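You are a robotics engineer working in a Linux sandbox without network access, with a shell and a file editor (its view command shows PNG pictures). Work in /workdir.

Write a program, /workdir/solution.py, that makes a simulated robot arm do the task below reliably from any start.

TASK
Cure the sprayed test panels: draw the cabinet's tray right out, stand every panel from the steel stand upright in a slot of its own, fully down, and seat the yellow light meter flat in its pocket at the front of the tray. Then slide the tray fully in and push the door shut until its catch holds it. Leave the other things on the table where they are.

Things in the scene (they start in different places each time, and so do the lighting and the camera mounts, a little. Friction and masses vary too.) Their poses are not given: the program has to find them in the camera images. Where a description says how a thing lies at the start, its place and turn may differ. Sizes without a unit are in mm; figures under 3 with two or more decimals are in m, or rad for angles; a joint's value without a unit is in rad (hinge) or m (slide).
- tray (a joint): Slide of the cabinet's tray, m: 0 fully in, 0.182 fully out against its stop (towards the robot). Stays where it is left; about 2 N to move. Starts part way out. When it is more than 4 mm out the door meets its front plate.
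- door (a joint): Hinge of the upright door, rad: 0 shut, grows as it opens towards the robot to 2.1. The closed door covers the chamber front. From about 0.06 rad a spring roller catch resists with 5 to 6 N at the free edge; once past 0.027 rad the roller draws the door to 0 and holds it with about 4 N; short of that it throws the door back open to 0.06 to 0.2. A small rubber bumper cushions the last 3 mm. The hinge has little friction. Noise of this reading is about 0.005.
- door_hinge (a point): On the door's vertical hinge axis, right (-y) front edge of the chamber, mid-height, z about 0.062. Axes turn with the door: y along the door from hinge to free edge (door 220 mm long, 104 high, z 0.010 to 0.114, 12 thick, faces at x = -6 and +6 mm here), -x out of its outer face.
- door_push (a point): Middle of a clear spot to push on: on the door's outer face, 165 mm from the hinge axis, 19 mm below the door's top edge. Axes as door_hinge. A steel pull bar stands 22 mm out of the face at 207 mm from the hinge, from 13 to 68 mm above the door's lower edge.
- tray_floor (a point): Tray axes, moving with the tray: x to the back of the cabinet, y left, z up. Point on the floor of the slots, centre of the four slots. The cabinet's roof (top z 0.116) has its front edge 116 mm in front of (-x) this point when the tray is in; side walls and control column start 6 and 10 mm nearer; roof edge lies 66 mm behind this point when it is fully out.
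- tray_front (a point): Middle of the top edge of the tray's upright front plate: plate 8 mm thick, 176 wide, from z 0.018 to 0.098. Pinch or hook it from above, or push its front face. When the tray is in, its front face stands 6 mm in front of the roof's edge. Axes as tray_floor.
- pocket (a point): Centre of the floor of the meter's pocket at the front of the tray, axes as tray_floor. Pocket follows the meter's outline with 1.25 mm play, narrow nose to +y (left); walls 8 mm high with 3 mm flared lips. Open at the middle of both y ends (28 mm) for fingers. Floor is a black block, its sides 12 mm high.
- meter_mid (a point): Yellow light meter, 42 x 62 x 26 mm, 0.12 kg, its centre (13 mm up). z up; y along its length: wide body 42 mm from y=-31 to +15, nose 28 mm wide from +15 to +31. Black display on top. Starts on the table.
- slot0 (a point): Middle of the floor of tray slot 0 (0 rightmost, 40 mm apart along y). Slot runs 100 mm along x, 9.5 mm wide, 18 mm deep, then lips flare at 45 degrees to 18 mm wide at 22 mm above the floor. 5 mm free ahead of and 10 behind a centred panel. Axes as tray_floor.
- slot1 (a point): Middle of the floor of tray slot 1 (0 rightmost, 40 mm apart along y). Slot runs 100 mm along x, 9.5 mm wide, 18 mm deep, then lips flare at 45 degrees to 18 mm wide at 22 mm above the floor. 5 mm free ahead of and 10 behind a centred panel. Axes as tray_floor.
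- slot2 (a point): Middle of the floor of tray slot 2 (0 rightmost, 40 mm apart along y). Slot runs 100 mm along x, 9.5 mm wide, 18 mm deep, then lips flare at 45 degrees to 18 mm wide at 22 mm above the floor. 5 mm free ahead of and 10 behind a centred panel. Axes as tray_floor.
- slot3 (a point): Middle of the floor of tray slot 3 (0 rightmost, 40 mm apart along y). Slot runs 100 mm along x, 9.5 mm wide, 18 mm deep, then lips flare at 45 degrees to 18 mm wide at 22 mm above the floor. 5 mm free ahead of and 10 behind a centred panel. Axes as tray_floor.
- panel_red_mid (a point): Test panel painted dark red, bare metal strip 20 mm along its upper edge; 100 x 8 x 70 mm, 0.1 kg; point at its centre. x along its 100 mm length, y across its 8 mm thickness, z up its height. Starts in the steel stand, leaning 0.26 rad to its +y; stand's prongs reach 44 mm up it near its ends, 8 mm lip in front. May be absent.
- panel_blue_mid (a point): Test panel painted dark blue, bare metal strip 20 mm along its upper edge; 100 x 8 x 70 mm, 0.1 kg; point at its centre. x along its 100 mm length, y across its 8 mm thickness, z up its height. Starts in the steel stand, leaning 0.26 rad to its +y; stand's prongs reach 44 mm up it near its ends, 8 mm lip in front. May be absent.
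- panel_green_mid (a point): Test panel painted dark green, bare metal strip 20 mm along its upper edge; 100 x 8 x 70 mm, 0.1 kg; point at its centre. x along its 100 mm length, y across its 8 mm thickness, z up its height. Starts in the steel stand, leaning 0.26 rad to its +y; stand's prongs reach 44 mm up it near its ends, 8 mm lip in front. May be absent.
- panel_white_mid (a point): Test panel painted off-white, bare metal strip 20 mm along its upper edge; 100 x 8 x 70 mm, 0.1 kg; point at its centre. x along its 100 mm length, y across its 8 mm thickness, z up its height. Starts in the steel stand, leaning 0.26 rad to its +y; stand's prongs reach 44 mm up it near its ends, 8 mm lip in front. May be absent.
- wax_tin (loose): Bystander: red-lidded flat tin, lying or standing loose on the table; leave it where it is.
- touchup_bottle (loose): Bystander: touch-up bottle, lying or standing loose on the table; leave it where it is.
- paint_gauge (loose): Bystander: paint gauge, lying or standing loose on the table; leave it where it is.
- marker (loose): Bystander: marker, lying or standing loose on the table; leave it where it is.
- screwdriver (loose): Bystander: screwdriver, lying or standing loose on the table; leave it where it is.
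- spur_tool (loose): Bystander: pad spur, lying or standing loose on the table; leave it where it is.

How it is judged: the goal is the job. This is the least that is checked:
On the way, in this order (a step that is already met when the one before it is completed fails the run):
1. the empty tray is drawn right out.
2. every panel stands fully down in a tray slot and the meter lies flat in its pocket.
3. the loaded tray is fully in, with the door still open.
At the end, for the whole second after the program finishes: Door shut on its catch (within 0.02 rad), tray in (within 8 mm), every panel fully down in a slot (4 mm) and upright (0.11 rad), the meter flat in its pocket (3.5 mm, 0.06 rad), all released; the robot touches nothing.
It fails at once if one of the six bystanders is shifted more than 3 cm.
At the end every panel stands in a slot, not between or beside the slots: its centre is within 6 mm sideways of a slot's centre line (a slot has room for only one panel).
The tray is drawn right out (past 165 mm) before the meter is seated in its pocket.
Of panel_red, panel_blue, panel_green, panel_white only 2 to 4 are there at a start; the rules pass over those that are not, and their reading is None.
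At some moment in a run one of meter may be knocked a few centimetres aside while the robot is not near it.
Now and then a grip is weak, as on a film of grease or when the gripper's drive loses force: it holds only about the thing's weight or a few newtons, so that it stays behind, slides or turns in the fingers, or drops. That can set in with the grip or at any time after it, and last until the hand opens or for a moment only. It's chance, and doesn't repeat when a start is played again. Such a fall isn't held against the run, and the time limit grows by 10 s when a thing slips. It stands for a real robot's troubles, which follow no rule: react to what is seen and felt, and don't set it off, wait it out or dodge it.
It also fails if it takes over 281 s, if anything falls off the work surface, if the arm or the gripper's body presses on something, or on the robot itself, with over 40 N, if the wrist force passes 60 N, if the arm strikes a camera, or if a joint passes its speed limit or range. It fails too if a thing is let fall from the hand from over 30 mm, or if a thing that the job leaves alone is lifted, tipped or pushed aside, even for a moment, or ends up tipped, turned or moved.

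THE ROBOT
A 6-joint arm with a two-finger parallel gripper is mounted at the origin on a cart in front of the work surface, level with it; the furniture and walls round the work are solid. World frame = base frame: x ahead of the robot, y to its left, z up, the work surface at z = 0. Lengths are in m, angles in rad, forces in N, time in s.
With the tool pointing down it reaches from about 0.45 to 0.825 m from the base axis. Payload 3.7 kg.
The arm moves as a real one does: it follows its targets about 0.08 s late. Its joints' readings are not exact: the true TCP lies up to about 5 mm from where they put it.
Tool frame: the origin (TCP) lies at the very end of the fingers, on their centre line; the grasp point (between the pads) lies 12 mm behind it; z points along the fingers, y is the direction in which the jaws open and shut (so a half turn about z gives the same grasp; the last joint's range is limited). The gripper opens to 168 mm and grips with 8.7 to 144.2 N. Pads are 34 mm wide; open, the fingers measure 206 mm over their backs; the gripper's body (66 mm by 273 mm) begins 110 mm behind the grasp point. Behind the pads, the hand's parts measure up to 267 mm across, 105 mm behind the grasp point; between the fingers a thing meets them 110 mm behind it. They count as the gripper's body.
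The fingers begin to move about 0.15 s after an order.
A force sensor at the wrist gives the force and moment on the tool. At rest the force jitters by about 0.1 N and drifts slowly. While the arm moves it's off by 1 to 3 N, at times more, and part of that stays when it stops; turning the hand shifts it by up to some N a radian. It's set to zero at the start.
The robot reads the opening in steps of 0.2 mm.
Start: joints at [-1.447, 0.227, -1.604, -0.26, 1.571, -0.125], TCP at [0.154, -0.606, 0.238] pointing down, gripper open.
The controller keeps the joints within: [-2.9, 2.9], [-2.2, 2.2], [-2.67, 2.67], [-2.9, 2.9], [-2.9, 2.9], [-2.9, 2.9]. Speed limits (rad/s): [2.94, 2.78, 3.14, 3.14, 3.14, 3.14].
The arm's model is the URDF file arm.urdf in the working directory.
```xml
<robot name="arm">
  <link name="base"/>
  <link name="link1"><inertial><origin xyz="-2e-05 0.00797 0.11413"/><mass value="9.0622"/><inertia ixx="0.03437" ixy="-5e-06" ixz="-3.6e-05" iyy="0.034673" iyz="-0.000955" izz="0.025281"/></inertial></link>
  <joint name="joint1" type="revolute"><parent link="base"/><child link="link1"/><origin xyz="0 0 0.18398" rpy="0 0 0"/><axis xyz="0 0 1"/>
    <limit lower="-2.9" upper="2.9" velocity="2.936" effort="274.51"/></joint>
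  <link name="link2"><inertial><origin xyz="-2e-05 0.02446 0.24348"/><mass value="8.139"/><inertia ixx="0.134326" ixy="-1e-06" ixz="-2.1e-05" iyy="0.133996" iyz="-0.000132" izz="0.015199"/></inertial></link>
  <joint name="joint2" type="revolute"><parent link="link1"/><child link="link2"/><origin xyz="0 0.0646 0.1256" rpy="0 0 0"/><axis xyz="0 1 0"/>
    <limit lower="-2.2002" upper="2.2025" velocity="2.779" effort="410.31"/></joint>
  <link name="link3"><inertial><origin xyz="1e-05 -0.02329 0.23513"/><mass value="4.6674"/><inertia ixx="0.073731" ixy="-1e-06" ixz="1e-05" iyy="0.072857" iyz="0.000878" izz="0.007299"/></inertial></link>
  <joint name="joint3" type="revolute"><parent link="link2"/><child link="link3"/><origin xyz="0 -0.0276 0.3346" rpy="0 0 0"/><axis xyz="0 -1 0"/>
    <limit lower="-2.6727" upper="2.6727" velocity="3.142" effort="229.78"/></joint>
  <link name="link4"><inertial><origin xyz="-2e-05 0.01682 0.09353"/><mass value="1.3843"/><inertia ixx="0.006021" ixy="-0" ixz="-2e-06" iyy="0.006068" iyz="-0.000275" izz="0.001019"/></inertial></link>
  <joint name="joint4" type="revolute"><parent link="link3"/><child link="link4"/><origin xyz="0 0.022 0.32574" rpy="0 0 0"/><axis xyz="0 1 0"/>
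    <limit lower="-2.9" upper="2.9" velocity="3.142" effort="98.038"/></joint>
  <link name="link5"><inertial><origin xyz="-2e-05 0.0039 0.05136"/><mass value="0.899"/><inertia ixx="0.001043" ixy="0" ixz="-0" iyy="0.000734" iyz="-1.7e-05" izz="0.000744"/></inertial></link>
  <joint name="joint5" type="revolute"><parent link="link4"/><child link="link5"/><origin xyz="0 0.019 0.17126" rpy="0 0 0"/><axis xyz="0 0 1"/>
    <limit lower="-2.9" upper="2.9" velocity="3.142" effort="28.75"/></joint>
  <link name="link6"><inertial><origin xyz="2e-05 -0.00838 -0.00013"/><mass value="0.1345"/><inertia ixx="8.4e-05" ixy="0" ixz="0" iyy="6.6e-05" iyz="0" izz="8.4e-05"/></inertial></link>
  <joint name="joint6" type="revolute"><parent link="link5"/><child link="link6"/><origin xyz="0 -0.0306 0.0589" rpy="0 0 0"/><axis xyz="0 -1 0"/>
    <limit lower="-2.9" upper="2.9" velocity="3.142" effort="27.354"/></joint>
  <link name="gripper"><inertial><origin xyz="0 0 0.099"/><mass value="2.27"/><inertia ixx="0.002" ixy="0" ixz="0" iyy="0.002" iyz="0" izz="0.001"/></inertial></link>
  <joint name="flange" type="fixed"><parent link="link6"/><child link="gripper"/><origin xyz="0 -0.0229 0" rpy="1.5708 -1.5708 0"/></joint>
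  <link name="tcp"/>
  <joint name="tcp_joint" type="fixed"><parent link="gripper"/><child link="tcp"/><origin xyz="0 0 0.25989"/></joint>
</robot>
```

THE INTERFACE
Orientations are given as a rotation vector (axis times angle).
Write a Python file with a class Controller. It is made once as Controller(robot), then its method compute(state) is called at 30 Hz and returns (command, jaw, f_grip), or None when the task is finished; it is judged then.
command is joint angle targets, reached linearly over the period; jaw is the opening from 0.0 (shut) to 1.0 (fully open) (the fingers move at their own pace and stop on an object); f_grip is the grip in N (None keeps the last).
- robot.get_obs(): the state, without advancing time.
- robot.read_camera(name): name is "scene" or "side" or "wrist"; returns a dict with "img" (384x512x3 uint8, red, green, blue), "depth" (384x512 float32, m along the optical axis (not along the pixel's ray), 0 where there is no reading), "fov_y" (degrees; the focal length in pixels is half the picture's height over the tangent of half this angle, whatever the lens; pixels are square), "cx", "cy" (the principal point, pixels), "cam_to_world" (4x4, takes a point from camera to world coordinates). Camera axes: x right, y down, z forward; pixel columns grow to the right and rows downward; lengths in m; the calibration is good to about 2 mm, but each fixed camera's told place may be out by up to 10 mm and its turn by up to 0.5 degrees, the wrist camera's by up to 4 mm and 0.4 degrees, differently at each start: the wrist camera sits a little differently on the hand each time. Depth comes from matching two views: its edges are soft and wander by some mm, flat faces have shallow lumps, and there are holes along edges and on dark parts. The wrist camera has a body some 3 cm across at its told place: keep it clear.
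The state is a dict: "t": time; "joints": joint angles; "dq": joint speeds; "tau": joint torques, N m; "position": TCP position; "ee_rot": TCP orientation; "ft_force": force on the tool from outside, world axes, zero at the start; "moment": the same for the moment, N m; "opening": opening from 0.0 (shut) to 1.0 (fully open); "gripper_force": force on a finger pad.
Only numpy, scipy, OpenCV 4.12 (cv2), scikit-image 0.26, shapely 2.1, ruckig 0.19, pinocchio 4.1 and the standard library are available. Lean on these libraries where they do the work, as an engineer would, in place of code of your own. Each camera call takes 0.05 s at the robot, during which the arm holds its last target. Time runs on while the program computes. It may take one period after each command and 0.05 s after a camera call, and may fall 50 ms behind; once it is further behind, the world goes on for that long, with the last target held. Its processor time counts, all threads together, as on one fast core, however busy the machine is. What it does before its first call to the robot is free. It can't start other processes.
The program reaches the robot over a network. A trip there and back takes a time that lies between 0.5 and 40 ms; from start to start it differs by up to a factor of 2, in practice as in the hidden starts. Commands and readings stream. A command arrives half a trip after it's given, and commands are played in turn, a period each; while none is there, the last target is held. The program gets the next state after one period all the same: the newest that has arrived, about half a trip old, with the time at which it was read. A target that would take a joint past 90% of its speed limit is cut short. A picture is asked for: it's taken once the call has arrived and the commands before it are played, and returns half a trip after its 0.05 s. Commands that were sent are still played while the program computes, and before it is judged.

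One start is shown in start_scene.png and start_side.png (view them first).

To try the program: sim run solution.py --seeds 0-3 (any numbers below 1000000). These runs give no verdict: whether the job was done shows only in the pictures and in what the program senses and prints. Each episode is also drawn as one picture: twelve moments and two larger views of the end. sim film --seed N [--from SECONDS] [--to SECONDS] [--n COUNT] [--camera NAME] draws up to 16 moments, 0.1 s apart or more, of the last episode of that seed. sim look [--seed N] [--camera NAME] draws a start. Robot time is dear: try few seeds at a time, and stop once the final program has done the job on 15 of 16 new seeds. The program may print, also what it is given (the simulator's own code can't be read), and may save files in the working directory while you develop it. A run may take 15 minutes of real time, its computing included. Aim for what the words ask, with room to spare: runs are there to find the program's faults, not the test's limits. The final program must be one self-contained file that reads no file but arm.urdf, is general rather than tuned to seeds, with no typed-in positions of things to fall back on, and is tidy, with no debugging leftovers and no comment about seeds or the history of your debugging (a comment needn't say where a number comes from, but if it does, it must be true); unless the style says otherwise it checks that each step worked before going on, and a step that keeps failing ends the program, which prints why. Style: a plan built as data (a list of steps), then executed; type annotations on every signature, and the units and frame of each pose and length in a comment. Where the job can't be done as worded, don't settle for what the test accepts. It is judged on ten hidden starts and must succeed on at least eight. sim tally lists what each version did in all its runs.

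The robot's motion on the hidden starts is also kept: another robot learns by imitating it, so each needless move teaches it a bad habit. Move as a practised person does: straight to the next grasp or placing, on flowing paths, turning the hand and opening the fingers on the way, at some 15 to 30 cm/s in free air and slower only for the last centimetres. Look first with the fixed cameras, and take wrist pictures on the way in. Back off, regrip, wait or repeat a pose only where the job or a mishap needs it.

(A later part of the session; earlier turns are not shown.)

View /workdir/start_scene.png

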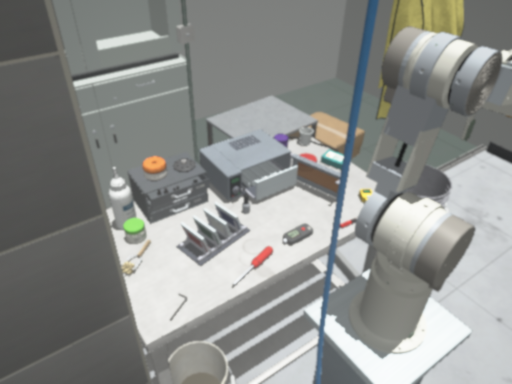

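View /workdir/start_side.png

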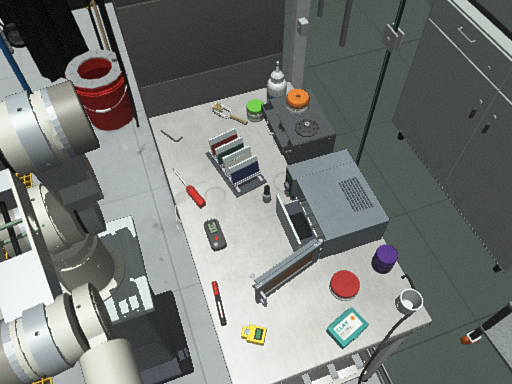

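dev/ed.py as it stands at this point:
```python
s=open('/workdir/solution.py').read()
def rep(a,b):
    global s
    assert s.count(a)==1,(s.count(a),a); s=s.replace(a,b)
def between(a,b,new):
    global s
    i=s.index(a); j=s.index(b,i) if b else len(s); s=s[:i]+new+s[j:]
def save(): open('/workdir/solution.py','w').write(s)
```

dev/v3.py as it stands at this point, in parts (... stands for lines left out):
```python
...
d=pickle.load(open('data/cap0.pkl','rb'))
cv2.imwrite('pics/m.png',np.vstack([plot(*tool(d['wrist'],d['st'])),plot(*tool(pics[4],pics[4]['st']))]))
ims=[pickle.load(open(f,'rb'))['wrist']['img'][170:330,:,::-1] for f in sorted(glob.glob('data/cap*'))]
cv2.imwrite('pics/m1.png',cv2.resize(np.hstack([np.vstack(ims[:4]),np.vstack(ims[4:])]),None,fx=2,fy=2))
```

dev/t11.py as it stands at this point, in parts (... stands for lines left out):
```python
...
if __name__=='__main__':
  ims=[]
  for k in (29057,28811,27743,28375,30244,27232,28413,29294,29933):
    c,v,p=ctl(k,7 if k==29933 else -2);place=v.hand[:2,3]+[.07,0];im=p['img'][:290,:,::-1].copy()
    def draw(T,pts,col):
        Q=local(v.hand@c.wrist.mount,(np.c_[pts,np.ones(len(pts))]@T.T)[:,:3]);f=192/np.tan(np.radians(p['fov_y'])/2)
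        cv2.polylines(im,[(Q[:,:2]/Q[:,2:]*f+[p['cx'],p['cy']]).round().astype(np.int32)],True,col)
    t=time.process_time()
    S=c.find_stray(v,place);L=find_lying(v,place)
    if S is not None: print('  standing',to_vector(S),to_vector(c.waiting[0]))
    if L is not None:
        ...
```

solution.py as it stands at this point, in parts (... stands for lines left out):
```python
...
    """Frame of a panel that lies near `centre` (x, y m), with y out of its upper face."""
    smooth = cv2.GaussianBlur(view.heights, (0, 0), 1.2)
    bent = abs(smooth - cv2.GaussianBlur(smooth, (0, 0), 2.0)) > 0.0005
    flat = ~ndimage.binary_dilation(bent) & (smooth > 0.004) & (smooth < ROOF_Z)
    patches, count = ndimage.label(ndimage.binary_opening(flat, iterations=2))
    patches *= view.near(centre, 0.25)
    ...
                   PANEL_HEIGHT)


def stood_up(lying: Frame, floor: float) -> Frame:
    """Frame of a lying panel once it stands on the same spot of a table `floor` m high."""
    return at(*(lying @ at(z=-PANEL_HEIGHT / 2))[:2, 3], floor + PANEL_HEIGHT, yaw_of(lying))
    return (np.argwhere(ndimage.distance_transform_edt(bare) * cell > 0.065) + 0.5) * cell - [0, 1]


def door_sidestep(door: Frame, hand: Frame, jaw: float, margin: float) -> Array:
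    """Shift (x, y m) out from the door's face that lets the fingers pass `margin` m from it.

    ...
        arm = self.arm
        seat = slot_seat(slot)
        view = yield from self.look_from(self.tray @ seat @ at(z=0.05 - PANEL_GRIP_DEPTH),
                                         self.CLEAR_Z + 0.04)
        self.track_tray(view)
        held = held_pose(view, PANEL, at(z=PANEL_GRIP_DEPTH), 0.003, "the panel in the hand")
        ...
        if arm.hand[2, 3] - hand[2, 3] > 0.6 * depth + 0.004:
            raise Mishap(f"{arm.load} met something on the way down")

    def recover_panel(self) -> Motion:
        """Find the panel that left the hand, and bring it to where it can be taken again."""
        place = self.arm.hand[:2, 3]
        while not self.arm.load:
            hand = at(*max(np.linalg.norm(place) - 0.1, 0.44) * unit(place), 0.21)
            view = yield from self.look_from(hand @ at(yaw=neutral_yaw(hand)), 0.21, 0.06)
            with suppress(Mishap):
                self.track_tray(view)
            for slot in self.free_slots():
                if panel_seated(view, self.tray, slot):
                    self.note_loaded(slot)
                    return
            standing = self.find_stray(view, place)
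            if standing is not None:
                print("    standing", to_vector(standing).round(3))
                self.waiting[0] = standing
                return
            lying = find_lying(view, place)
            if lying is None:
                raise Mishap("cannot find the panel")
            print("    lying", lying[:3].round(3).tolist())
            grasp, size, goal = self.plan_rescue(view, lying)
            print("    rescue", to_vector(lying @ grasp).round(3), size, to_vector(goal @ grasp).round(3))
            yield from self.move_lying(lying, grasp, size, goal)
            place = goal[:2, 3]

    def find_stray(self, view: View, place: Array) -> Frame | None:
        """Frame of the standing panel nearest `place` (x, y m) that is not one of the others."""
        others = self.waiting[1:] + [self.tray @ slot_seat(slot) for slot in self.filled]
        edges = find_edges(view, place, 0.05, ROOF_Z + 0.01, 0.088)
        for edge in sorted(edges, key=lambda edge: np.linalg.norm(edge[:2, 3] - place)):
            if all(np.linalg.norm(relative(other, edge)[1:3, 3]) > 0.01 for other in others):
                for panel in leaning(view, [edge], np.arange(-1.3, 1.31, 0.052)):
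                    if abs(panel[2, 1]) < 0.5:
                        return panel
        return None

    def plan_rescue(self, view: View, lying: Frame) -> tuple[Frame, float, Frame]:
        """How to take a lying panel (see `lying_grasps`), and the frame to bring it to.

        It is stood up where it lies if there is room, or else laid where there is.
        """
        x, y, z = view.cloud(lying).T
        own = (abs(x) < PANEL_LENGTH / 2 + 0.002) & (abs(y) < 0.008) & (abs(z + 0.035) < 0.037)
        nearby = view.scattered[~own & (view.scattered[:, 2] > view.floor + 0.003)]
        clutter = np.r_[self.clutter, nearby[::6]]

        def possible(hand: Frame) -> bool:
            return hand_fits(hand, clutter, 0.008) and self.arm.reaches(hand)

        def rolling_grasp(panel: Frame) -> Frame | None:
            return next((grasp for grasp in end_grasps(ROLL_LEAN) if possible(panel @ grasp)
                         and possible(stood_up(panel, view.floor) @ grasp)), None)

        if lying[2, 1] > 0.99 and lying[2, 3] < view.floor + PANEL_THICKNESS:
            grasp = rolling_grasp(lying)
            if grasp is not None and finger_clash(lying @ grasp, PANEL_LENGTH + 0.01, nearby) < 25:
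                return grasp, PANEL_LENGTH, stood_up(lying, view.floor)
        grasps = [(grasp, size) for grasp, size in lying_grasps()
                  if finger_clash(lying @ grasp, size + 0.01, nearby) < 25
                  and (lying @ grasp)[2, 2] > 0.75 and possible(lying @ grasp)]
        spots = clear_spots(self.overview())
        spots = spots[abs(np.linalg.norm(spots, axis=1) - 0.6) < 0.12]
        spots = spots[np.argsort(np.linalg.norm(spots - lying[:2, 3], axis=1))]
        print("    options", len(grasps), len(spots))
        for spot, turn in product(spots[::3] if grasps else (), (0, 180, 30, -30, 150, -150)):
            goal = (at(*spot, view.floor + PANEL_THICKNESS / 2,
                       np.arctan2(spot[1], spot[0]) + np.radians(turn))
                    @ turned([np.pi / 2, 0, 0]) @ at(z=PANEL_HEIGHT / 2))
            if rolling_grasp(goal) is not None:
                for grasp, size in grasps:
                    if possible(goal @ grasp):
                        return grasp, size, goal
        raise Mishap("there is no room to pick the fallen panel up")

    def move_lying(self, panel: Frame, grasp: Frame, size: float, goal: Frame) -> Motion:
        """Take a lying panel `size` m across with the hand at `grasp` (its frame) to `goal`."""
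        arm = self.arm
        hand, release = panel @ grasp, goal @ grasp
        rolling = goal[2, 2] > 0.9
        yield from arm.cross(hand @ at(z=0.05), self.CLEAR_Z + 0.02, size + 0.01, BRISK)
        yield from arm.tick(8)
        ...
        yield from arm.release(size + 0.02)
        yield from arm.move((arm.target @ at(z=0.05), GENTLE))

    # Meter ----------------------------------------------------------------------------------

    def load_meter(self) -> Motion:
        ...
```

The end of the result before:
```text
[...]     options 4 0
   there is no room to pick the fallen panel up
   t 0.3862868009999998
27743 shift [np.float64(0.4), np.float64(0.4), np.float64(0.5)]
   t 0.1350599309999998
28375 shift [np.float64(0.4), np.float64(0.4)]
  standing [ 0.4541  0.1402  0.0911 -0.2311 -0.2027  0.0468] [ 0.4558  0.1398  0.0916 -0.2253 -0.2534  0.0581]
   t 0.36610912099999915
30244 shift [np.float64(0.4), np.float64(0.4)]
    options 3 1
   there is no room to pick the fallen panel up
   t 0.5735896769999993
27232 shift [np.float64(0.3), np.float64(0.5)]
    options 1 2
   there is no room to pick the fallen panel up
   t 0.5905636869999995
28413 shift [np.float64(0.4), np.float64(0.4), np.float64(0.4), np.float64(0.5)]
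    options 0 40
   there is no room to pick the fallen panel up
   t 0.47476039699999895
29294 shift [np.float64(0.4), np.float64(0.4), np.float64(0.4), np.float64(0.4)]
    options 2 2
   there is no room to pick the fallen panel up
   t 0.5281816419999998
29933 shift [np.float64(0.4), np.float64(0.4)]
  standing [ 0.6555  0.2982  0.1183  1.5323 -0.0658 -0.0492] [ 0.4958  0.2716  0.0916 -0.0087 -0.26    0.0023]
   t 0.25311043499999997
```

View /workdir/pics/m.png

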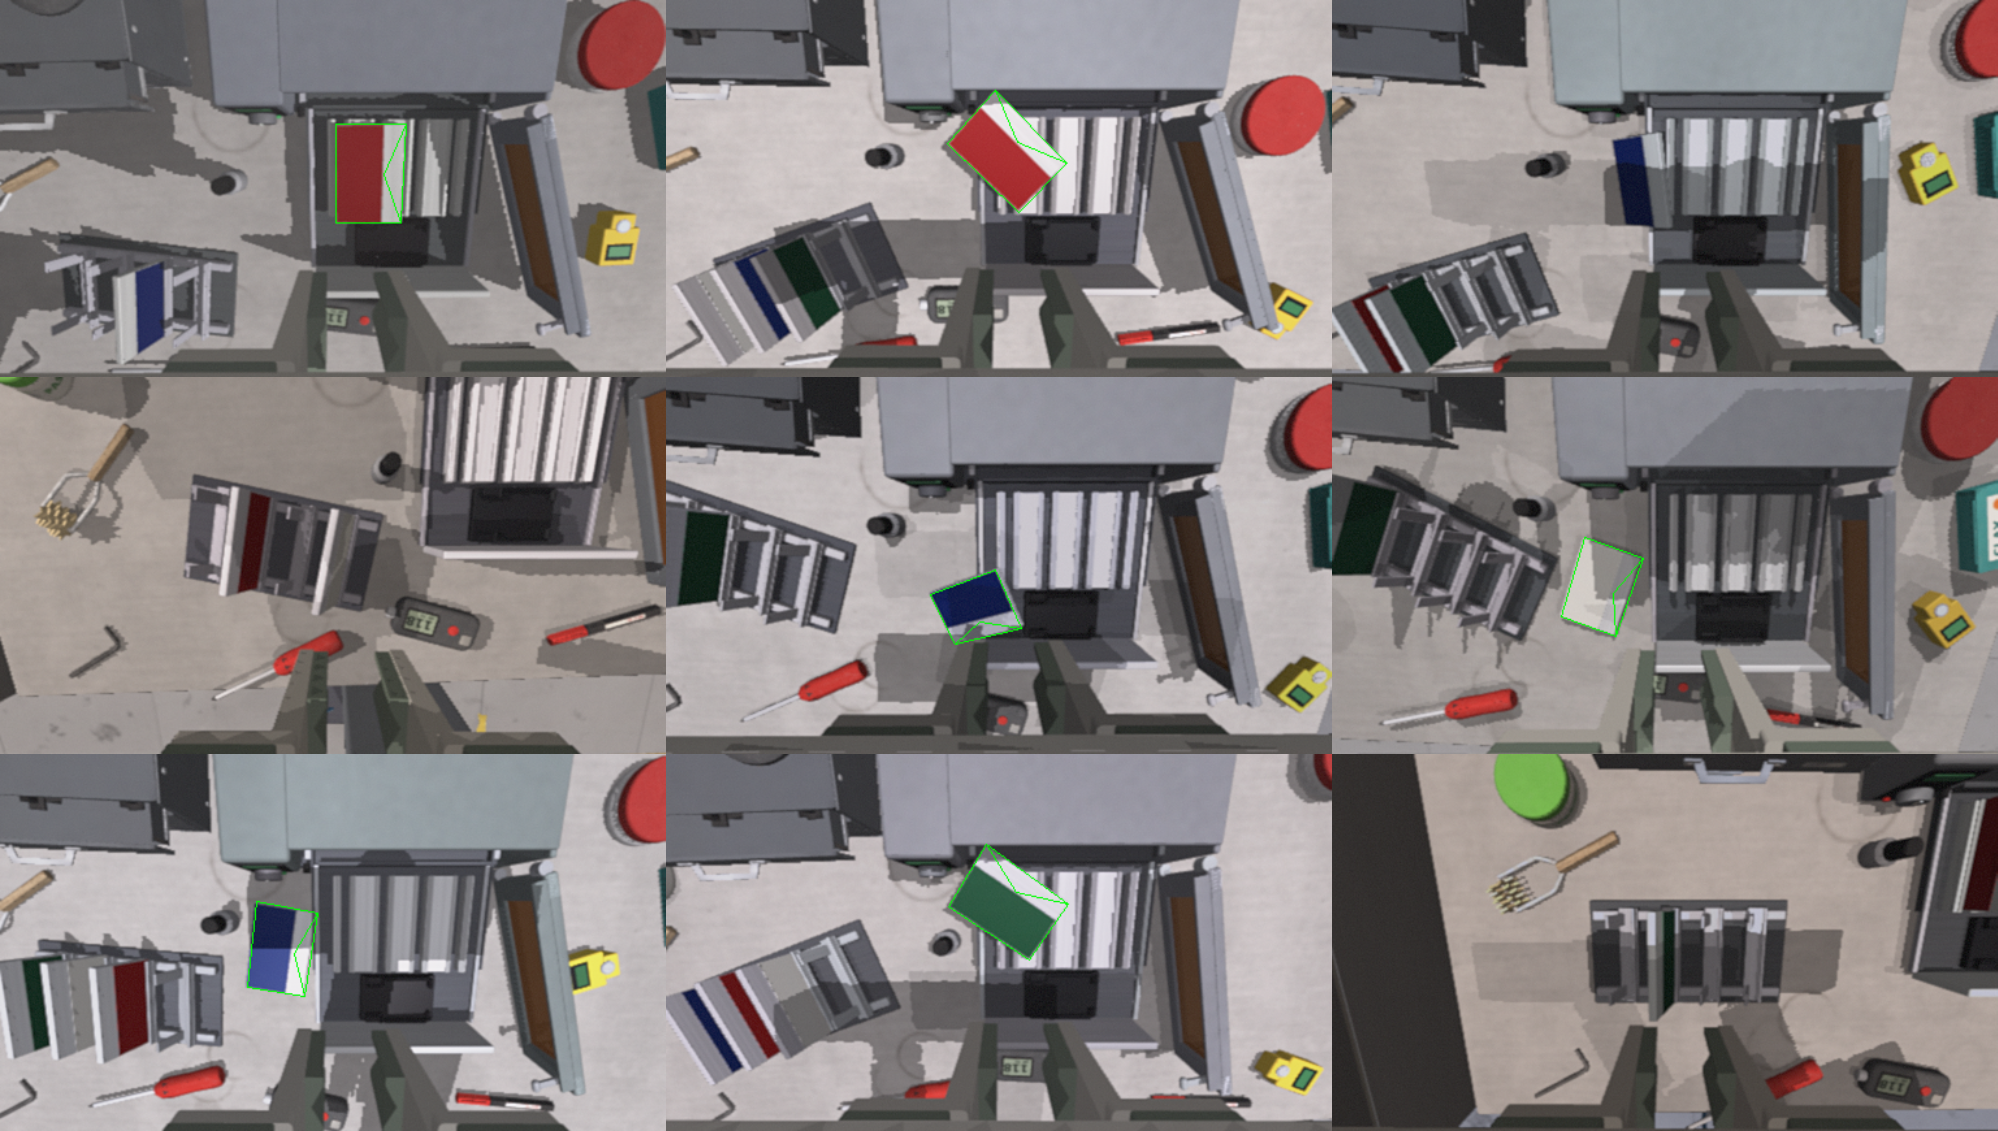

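```bash
cd /workdir; python - <<'E'
import sys;sys.path.insert(0,'dev')
from ed import *
between("def stood_up(","def door_sidestep(","")
between("    def recover_panel(","    # Meter ---",'''    def recover_panel(self) -> Motion:
        """Find the panel that left the hand, and bring it to where it can be taken again."""
        place = self.arm.hand[:3, 3] * [1, 1, 0]  # m, on the surface the panel is thought to be on
        while not self.arm.load:
            hand = at(*max(np.hypot(*place[:2]) - 0.1, 0.44) * unit(place[:2]), 0.21 + place[2] / 2)
            view = yield from self.look_from(hand @ at(yaw=neutral_yaw(hand)), hand[2, 3], 0.06)
            with suppress(Mishap):
                self.track_tray(view)
            for slot in self.free_slots():
                if panel_seated(view, self.tray, slot):
                    self.note_loaded(slot)
                    return
            standing = self.find_stray(view, place)
            if standing is not None:
                print("    standing", to_vector(standing).round(3))
                self.waiting[0] = standing
                return
            lying = find_lying(view, place[:2])
            if lying is None:
                raise Mishap("cannot find the panel")
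            print("    lying", lying[:3].round(3).tolist())
            grasp, size, goal = self.plan_rescue(view, lying)
            print("    rescue", to_vector(lying @ grasp).round(3), size, to_vector(goal @ grasp).round(3))
            yield from self.move_lying(lying, grasp, size, goal)
            place = np.r_[goal[:2, 3], ROOF_Z]

    def find_stray(self, view: View, place: Array) -> Frame | None:
        """Frame of the standing panel nearest `place` (m) that is not one of the others."""
        others = self.waiting[1:] + [self.tray @ slot_seat(slot) for slot in self.filled]
        edges = find_edges(view, place[:2], 0.05, ROOF_Z + PANEL_HEIGHT + 0.01, 0.088)
        for edge in sorted(edges, key=lambda edge: np.linalg.norm(edge[:3, 3] - place)):
            if any(np.linalg.norm(relative(other, edge)[1:3, 3]) < 0.01 for other in others):
                continue
            for panel in leaning(view, [edge], np.arange(-1.3, 1.31, 0.052)):
                if abs(panel[2, 1]) < 0.5 and finger_clash(
                        panel @ at(z=-PANEL_GRIP_DEPTH), 0.026, view.scattered) < 60:
                    return panel
        return None

    def plan_rescue(self, view: View, lying: Frame) -> tuple[Frame, float, Frame]:
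        """How to take a lying panel (see `lying_grasps`), and the frame to bring it to.

        It goes on the front of the cabinet's roof, the one flat place with free space all round:
        upright if the hand has room to lean for that where it lies, and otherwise flat.
        """
        x, y, z = view.cloud(lying).T
        own = (abs(x) < PANEL_LENGTH / 2 + 0.003) & (abs(y) < 0.01) & (abs(z + 0.035) < 0.038)
        nearby = view.scattered[~own & (view.scattered[:, 2] > view.floor + 0.003)]
        obstacles = np.r_[self.clutter, nearby[::6]]
        spots = [self.cabinet @ at(0.10, 0.0, ROOF_Z, yaw) for yaw in (0.0, np.pi)]
        upright = [spot @ at(z=PANEL_HEIGHT) for spot in spots]
        flat = [spot @ at(0.0, -PANEL_HEIGHT / 2, PANEL_THICKNESS / 2) @ turned([np.pi / 2, 0, 0])
                for spot in spots]
        options = chain(product(((grasp, PANEL_LENGTH) for grasp in end_grasps(ROLL_LEAN)), upright),
                        product(lying_grasps(), flat))
        for (grasp, size), goal in options:
            if (finger_clash(lying @ grasp, size + 0.01, nearby) < 25
                    and (lying @ grasp)[2, 2] > 0.7
                    and all(hand_fits(hand, obstacles, 0.008) and self.arm.reaches(hand)
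                            for hand in (lying @ grasp, goal @ grasp))):
                return grasp, size, goal
        raise Mishap("there is no room to pick the fallen panel up")

    def move_lying(self, panel: Frame, grasp: Frame, size: float, goal: Frame) -> Motion:
        """Take a lying panel `size` m across with the hand at `grasp` (its frame) to `goal`."""
        arm = self.arm
        hand, release = panel @ grasp, goal @ grasp
        yield from arm.cross(hand @ at(z=0.05), self.CLEAR_Z + 0.03, size + 0.01, BRISK)
        yield from arm.tick(8)
        yield from arm.lower((hand, SLOW))
        yield from arm.pinch(size, "the fallen panel")
        arm.load, arm.grip = "the panel", 2 * FIRM_GRIP
        yield from arm.move((at(z=0.02) @ hand, SLOW))
        yield from arm.cross(at(z=0.015) @ release, ROOF_Z + 0.09, speed=BRISK)
        yield from arm.settle()
        yield from arm.guarded(arm.move((release, SLOW / 3)), self.DOWN, 6.0)
        yield from arm.release(size + 0.02)
        yield from arm.move((arm.target @ at(z=0.06), GENTLE))

''')
rep("(smooth > 0.004) & (smooth < ROOF_Z)","(smooth > 0.004)")
rep('''                                         self.CLEAR_Z + 0.04)''','''                                         max(self.CLEAR_Z, arm.target[2, 3]) + 0.04)''')
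save()
E
cat > dev/t12.py <<'E'
from t11 import *
c,v,p=ctl(27743)
smooth = cv2.GaussianBlur(v.heights, (0, 0), 1.2)
b=abs(smooth - cv2.GaussianBlur(smooth, (0, 0), 2.0))
cv2.imwrite('pics/m1.png',cv2.resize(np.hstack([hcol(v.heights.ravel()).reshape(384,512,3)*v.usable[...,None],hcol(b.ravel(),0,.001).reshape(384,512,3)])[:290],None,fx=2,fy=2))
for k in (28413,27232,29057):
  c,v,p=ctl(k);L=find_lying(v,v.hand[:2,3]+[.07,0]);x,y,z=v.cloud(L).T
  own = (abs(x) < PANEL_LENGTH / 2 + 0.003) & (abs(y) < 0.01) & (abs(z + 0.035) < 0.038);nb=v.scattered[~own&(v.scattered[:,2]>v.floor+.003)]
  for g,size in lying_grasps(): print(to_vector(L@g),size,finger_clash(L@g,size+.01,nb),hand_fits(L@g,c.clutter,.008),hand_fits(L@g,nb[::6],.008),c.arm.reaches(L@g))
E
sed -i 's/place=v.hand\[:2,3\]+\[.07,0\];/place=v.hand[:2,3]+[.07,0];c.waiting=c.waiting[k==29933:];/; s/c.find_stray(v,place)/c.find_stray(v,np.r_[place,0])/' dev/t11.py; export OMP_NUM_THREADS=1 OPENBLAS_NUM_THREADS=1; python dev/t11.py; python dev/t12.py
```

View /workdir/pics/m1.png

```text
29057 shift [np.float64(0.4), np.float64(0.4)]
   [ 0.5806 -0.038   0.0454 -0.0514  0.0036 -0.0005] 0.07 [ 0.6848 -0.0735  0.1172 -0.0513  0.      0.    ] 0.0
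   t 0.5532337220000003
28811 shift [np.float64(0.5), np.float64(0.3), np.float64(0.5), np.float64(0.4)]
   [ 0.5911 -0.0015  0.0453  0.798   0.001   0.0084] 0.07 [ 0.6761 -0.0644  0.1171 -0.0109  0.      0.    ] 0.0
   t 0.42156578700000047
27743 shift [np.float64(0.4), np.float64(0.4), np.float64(0.5)]
   t 0.1561995000000005
28375 shift [np.float64(0.4), np.float64(0.4)]
  standing [ 0.4541  0.1402  0.0911 -0.2311 -0.2027  0.0468] [ 0.4558  0.1398  0.0916 -0.2253 -0.2534  0.0581]
   t 0.34104407999999964
30244 shift [np.float64(0.4), np.float64(0.4)]
   [ 0.5049  0.0188  0.0245  0.4645 -0.4596 -0.2265] 0.1 [ 0.6851 -0.0707  0.1167  1.6125  0.      0.    ] 0.0
   t 0.2956234110000011
27232 shift [np.float64(0.3), np.float64(0.5)]
   [ 0.5012  0.0514  0.0006 -0.2903  0.0044 -0.0027] 0.07 [ 0.6618 -0.101   0.1169  0.0587  0.      0.    ] 0.0
   t 0.547660389999999
28413 shift [np.float64(0.4), np.float64(0.4), np.float64(0.4), np.float64(0.5)]
   there is no room to pick the fallen panel up
   t 0.682893301
29294 shift [np.float64(0.4), np.float64(0.4), np.float64(0.4), np.float64(0.4)]
   [0.5903 0.0026 0.0451 0.9228 0.0007 0.0068] 0.07 [ 0.6609 -0.0452  0.117  -0.0611  0.      0.    ] 0.0
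   t 0.4695303620000004
29933 shift [np.float64(0.4), np.float64(0.4)]
  standing [ 0.4926  0.3173  0.0912 -0.0051 -0.208   0.0014] [ 0.4956  0.3163  0.0915 -0.0118 -0.26    0.0031]
   t 0.26789891499999996
27743 shift [np.float64(0.4), np.float64(0.4), np.float64(0.5)]
28413 shift [np.float64(0.4), np.float64(0.4), np.float64(0.4), np.float64(0.5)]
[ 0.555   0.0751  0.0006 -1.7331  0.0045 -0.0013] 0.1 0 False False True
[ 0.555   0.0751  0.0006  1.4085  0.0045 -0.0013] 0.1 0 False False True
[ 0.5541  0.0697  0.0056 -1.733   0.3006 -0.0498] 0.1 2 False False True
[ 0.5541  0.0697  0.0056  1.4086  0.3006 -0.0498] 0.1 2 False False True
[ 0.5548  0.0738  0.0056 -1.7332 -0.2915  0.0472] 0.1 7 False False True
[ 0.5548  0.0738  0.0056  1.4084 -0.2915  0.0472] 0.1 7 False False True
[ 0.553   0.063   0.0102 -1.7329  0.5967 -0.0982] 0.1 355 False False True
[ 0.553   0.063   0.0102  1.4087  0.5967 -0.0982] 0.1 355 False False True
[ 0.5552  0.076   0.0102 -1.7333 -0.5876  0.0957] 0.1 14 False False True
[ 0.5552  0.076   0.0102  1.4083 -0.5876  0.0957] 0.1 14 False False True
[ 0.555   0.0751  0.0006 -0.1623  0.0045 -0.0013] 0.07 341 True True True
[ 0.555   0.0751  0.0006  2.9793  0.0045 -0.0013] 0.07 341 True True False
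[ 0.5747  0.0718  0.0006 -0.1623  0.0045 -0.0013] 0.07 586 True True True
[ 0.5747  0.0718  0.0006  2.9793  0.0045 -0.0013] 0.07 586 True True False
[ 0.5353  0.0783  0.0006 -0.1623  0.0045 -0.0013] 0.07 262 True True True
[ 0.5353  0.0783  0.0006  2.9793  0.0045 -0.0013] 0.07 262 True True False
27232 shift [np.float64(0.3), np.float64(0.5)]
[ 0.5204  0.0457  0.0006 -1.8611  0.0044 -0.0027] 0.1 0 False False True
[ 0.5204  0.0457  0.0006  1.2805  0.0044 -0.0027] 0.1 0 False False True
[ 0.5188  0.0406  0.0056 -1.8609  0.2919 -0.0886] 0.1 0 True False True
[ 0.5188  0.0406  0.0056  1.2807  0.2919 -0.0886] 0.1 0 True False True
[ 0.52    0.0445  0.0056 -1.8613 -0.283   0.0832] 0.1 0 False False True
[ 0.52    0.0445  0.0056  1.2803 -0.283   0.0832] 0.1 0 False False True
[ 0.5168  0.034   0.0102 -1.8607  0.5793 -0.1743] 0.1 29 False False True
[ 0.5168  0.034   0.0102  1.2809  0.5793 -0.1743] 0.1 29 False False True
[ 0.5206  0.0466  0.0102 -1.8615 -0.5704  0.1692] 0.1 0 False False True
[ 0.5206  0.0466  0.0102  1.2801 -0.5704  0.1692] 0.1 0 False False True
[ 0.5204  0.0457  0.0006 -0.2903  0.0044 -0.0027] 0.07 29 True True True
[ 0.5204  0.0457  0.0006  2.8513  0.0044 -0.0027] 0.07 29 True True False
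[ 0.5395  0.04    0.0006 -0.2903  0.0044 -0.0027] 0.07 114 True True True
[ 0.5395  0.04    0.0006  2.8513  0.0044 -0.0027] 0.07 114 True True False
[ 0.5012  0.0514  0.0006 -0.2903  0.0044 -0.0027] 0.07 5 True True True
[ 0.5012  0.0514  0.0006  2.8513  0.0044 -0.0027] 0.07 5 True True False
29057 shift [np.float64(0.4), np.float64(0.4)]
[ 0.5806 -0.038   0.0454 -1.6222  0.0036 -0.0005] 0.1 119 True True True
[ 0.5806 -0.038   0.0454  1.5194  0.0036 -0.0005] 0.1 119 True True True
[ 0.5803 -0.0434  0.0505 -1.6222  0.3032 -0.0159] 0.1 88 True True True
[ 0.5803 -0.0434  0.0505  1.5194  0.3032 -0.0159] 0.1 88 True True True
[ 0.5805 -0.0393  0.0505 -1.6223 -0.296   0.015 ] 0.1 132 True True True
[ 0.5805 -0.0393  0.0505  1.5193 -0.296   0.015 ] 0.1 132 True True True
[ 0.58   -0.0502  0.055  -1.6221  0.6028 -0.0313] 0.1 92 True True True
[ 0.58   -0.0502  0.055   1.5194  0.6028 -0.0313] 0.1 92 True True True
[ 0.5807 -0.0371  0.0551 -1.6223 -0.5956  0.0304] 0.1 144 True True True
[ 0.5807 -0.0371  0.0551  1.5193 -0.5956  0.0304] 0.1 144 True True True
[ 0.5806 -0.038   0.0454 -0.0514  0.0036 -0.0005] 0.07 0 True True True
[ 0.5806 -0.038   0.0454 -3.193   0.0036 -0.0005] 0.07 0 True True False
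[ 0.6006 -0.039   0.0455 -0.0514  0.0036 -0.0005] 0.07 0 True True True
[ 0.6006 -0.039   0.0455 -3.193   0.0036 -0.0005] 0.07 0 True True False
[ 0.5606 -0.037   0.0454 -0.0514  0.0036 -0.0005] 0.07 0 True True True
[ 0.5606 -0.037   0.0454 -3.193   0.0036 -0.0005] 0.07 0 True True False
```

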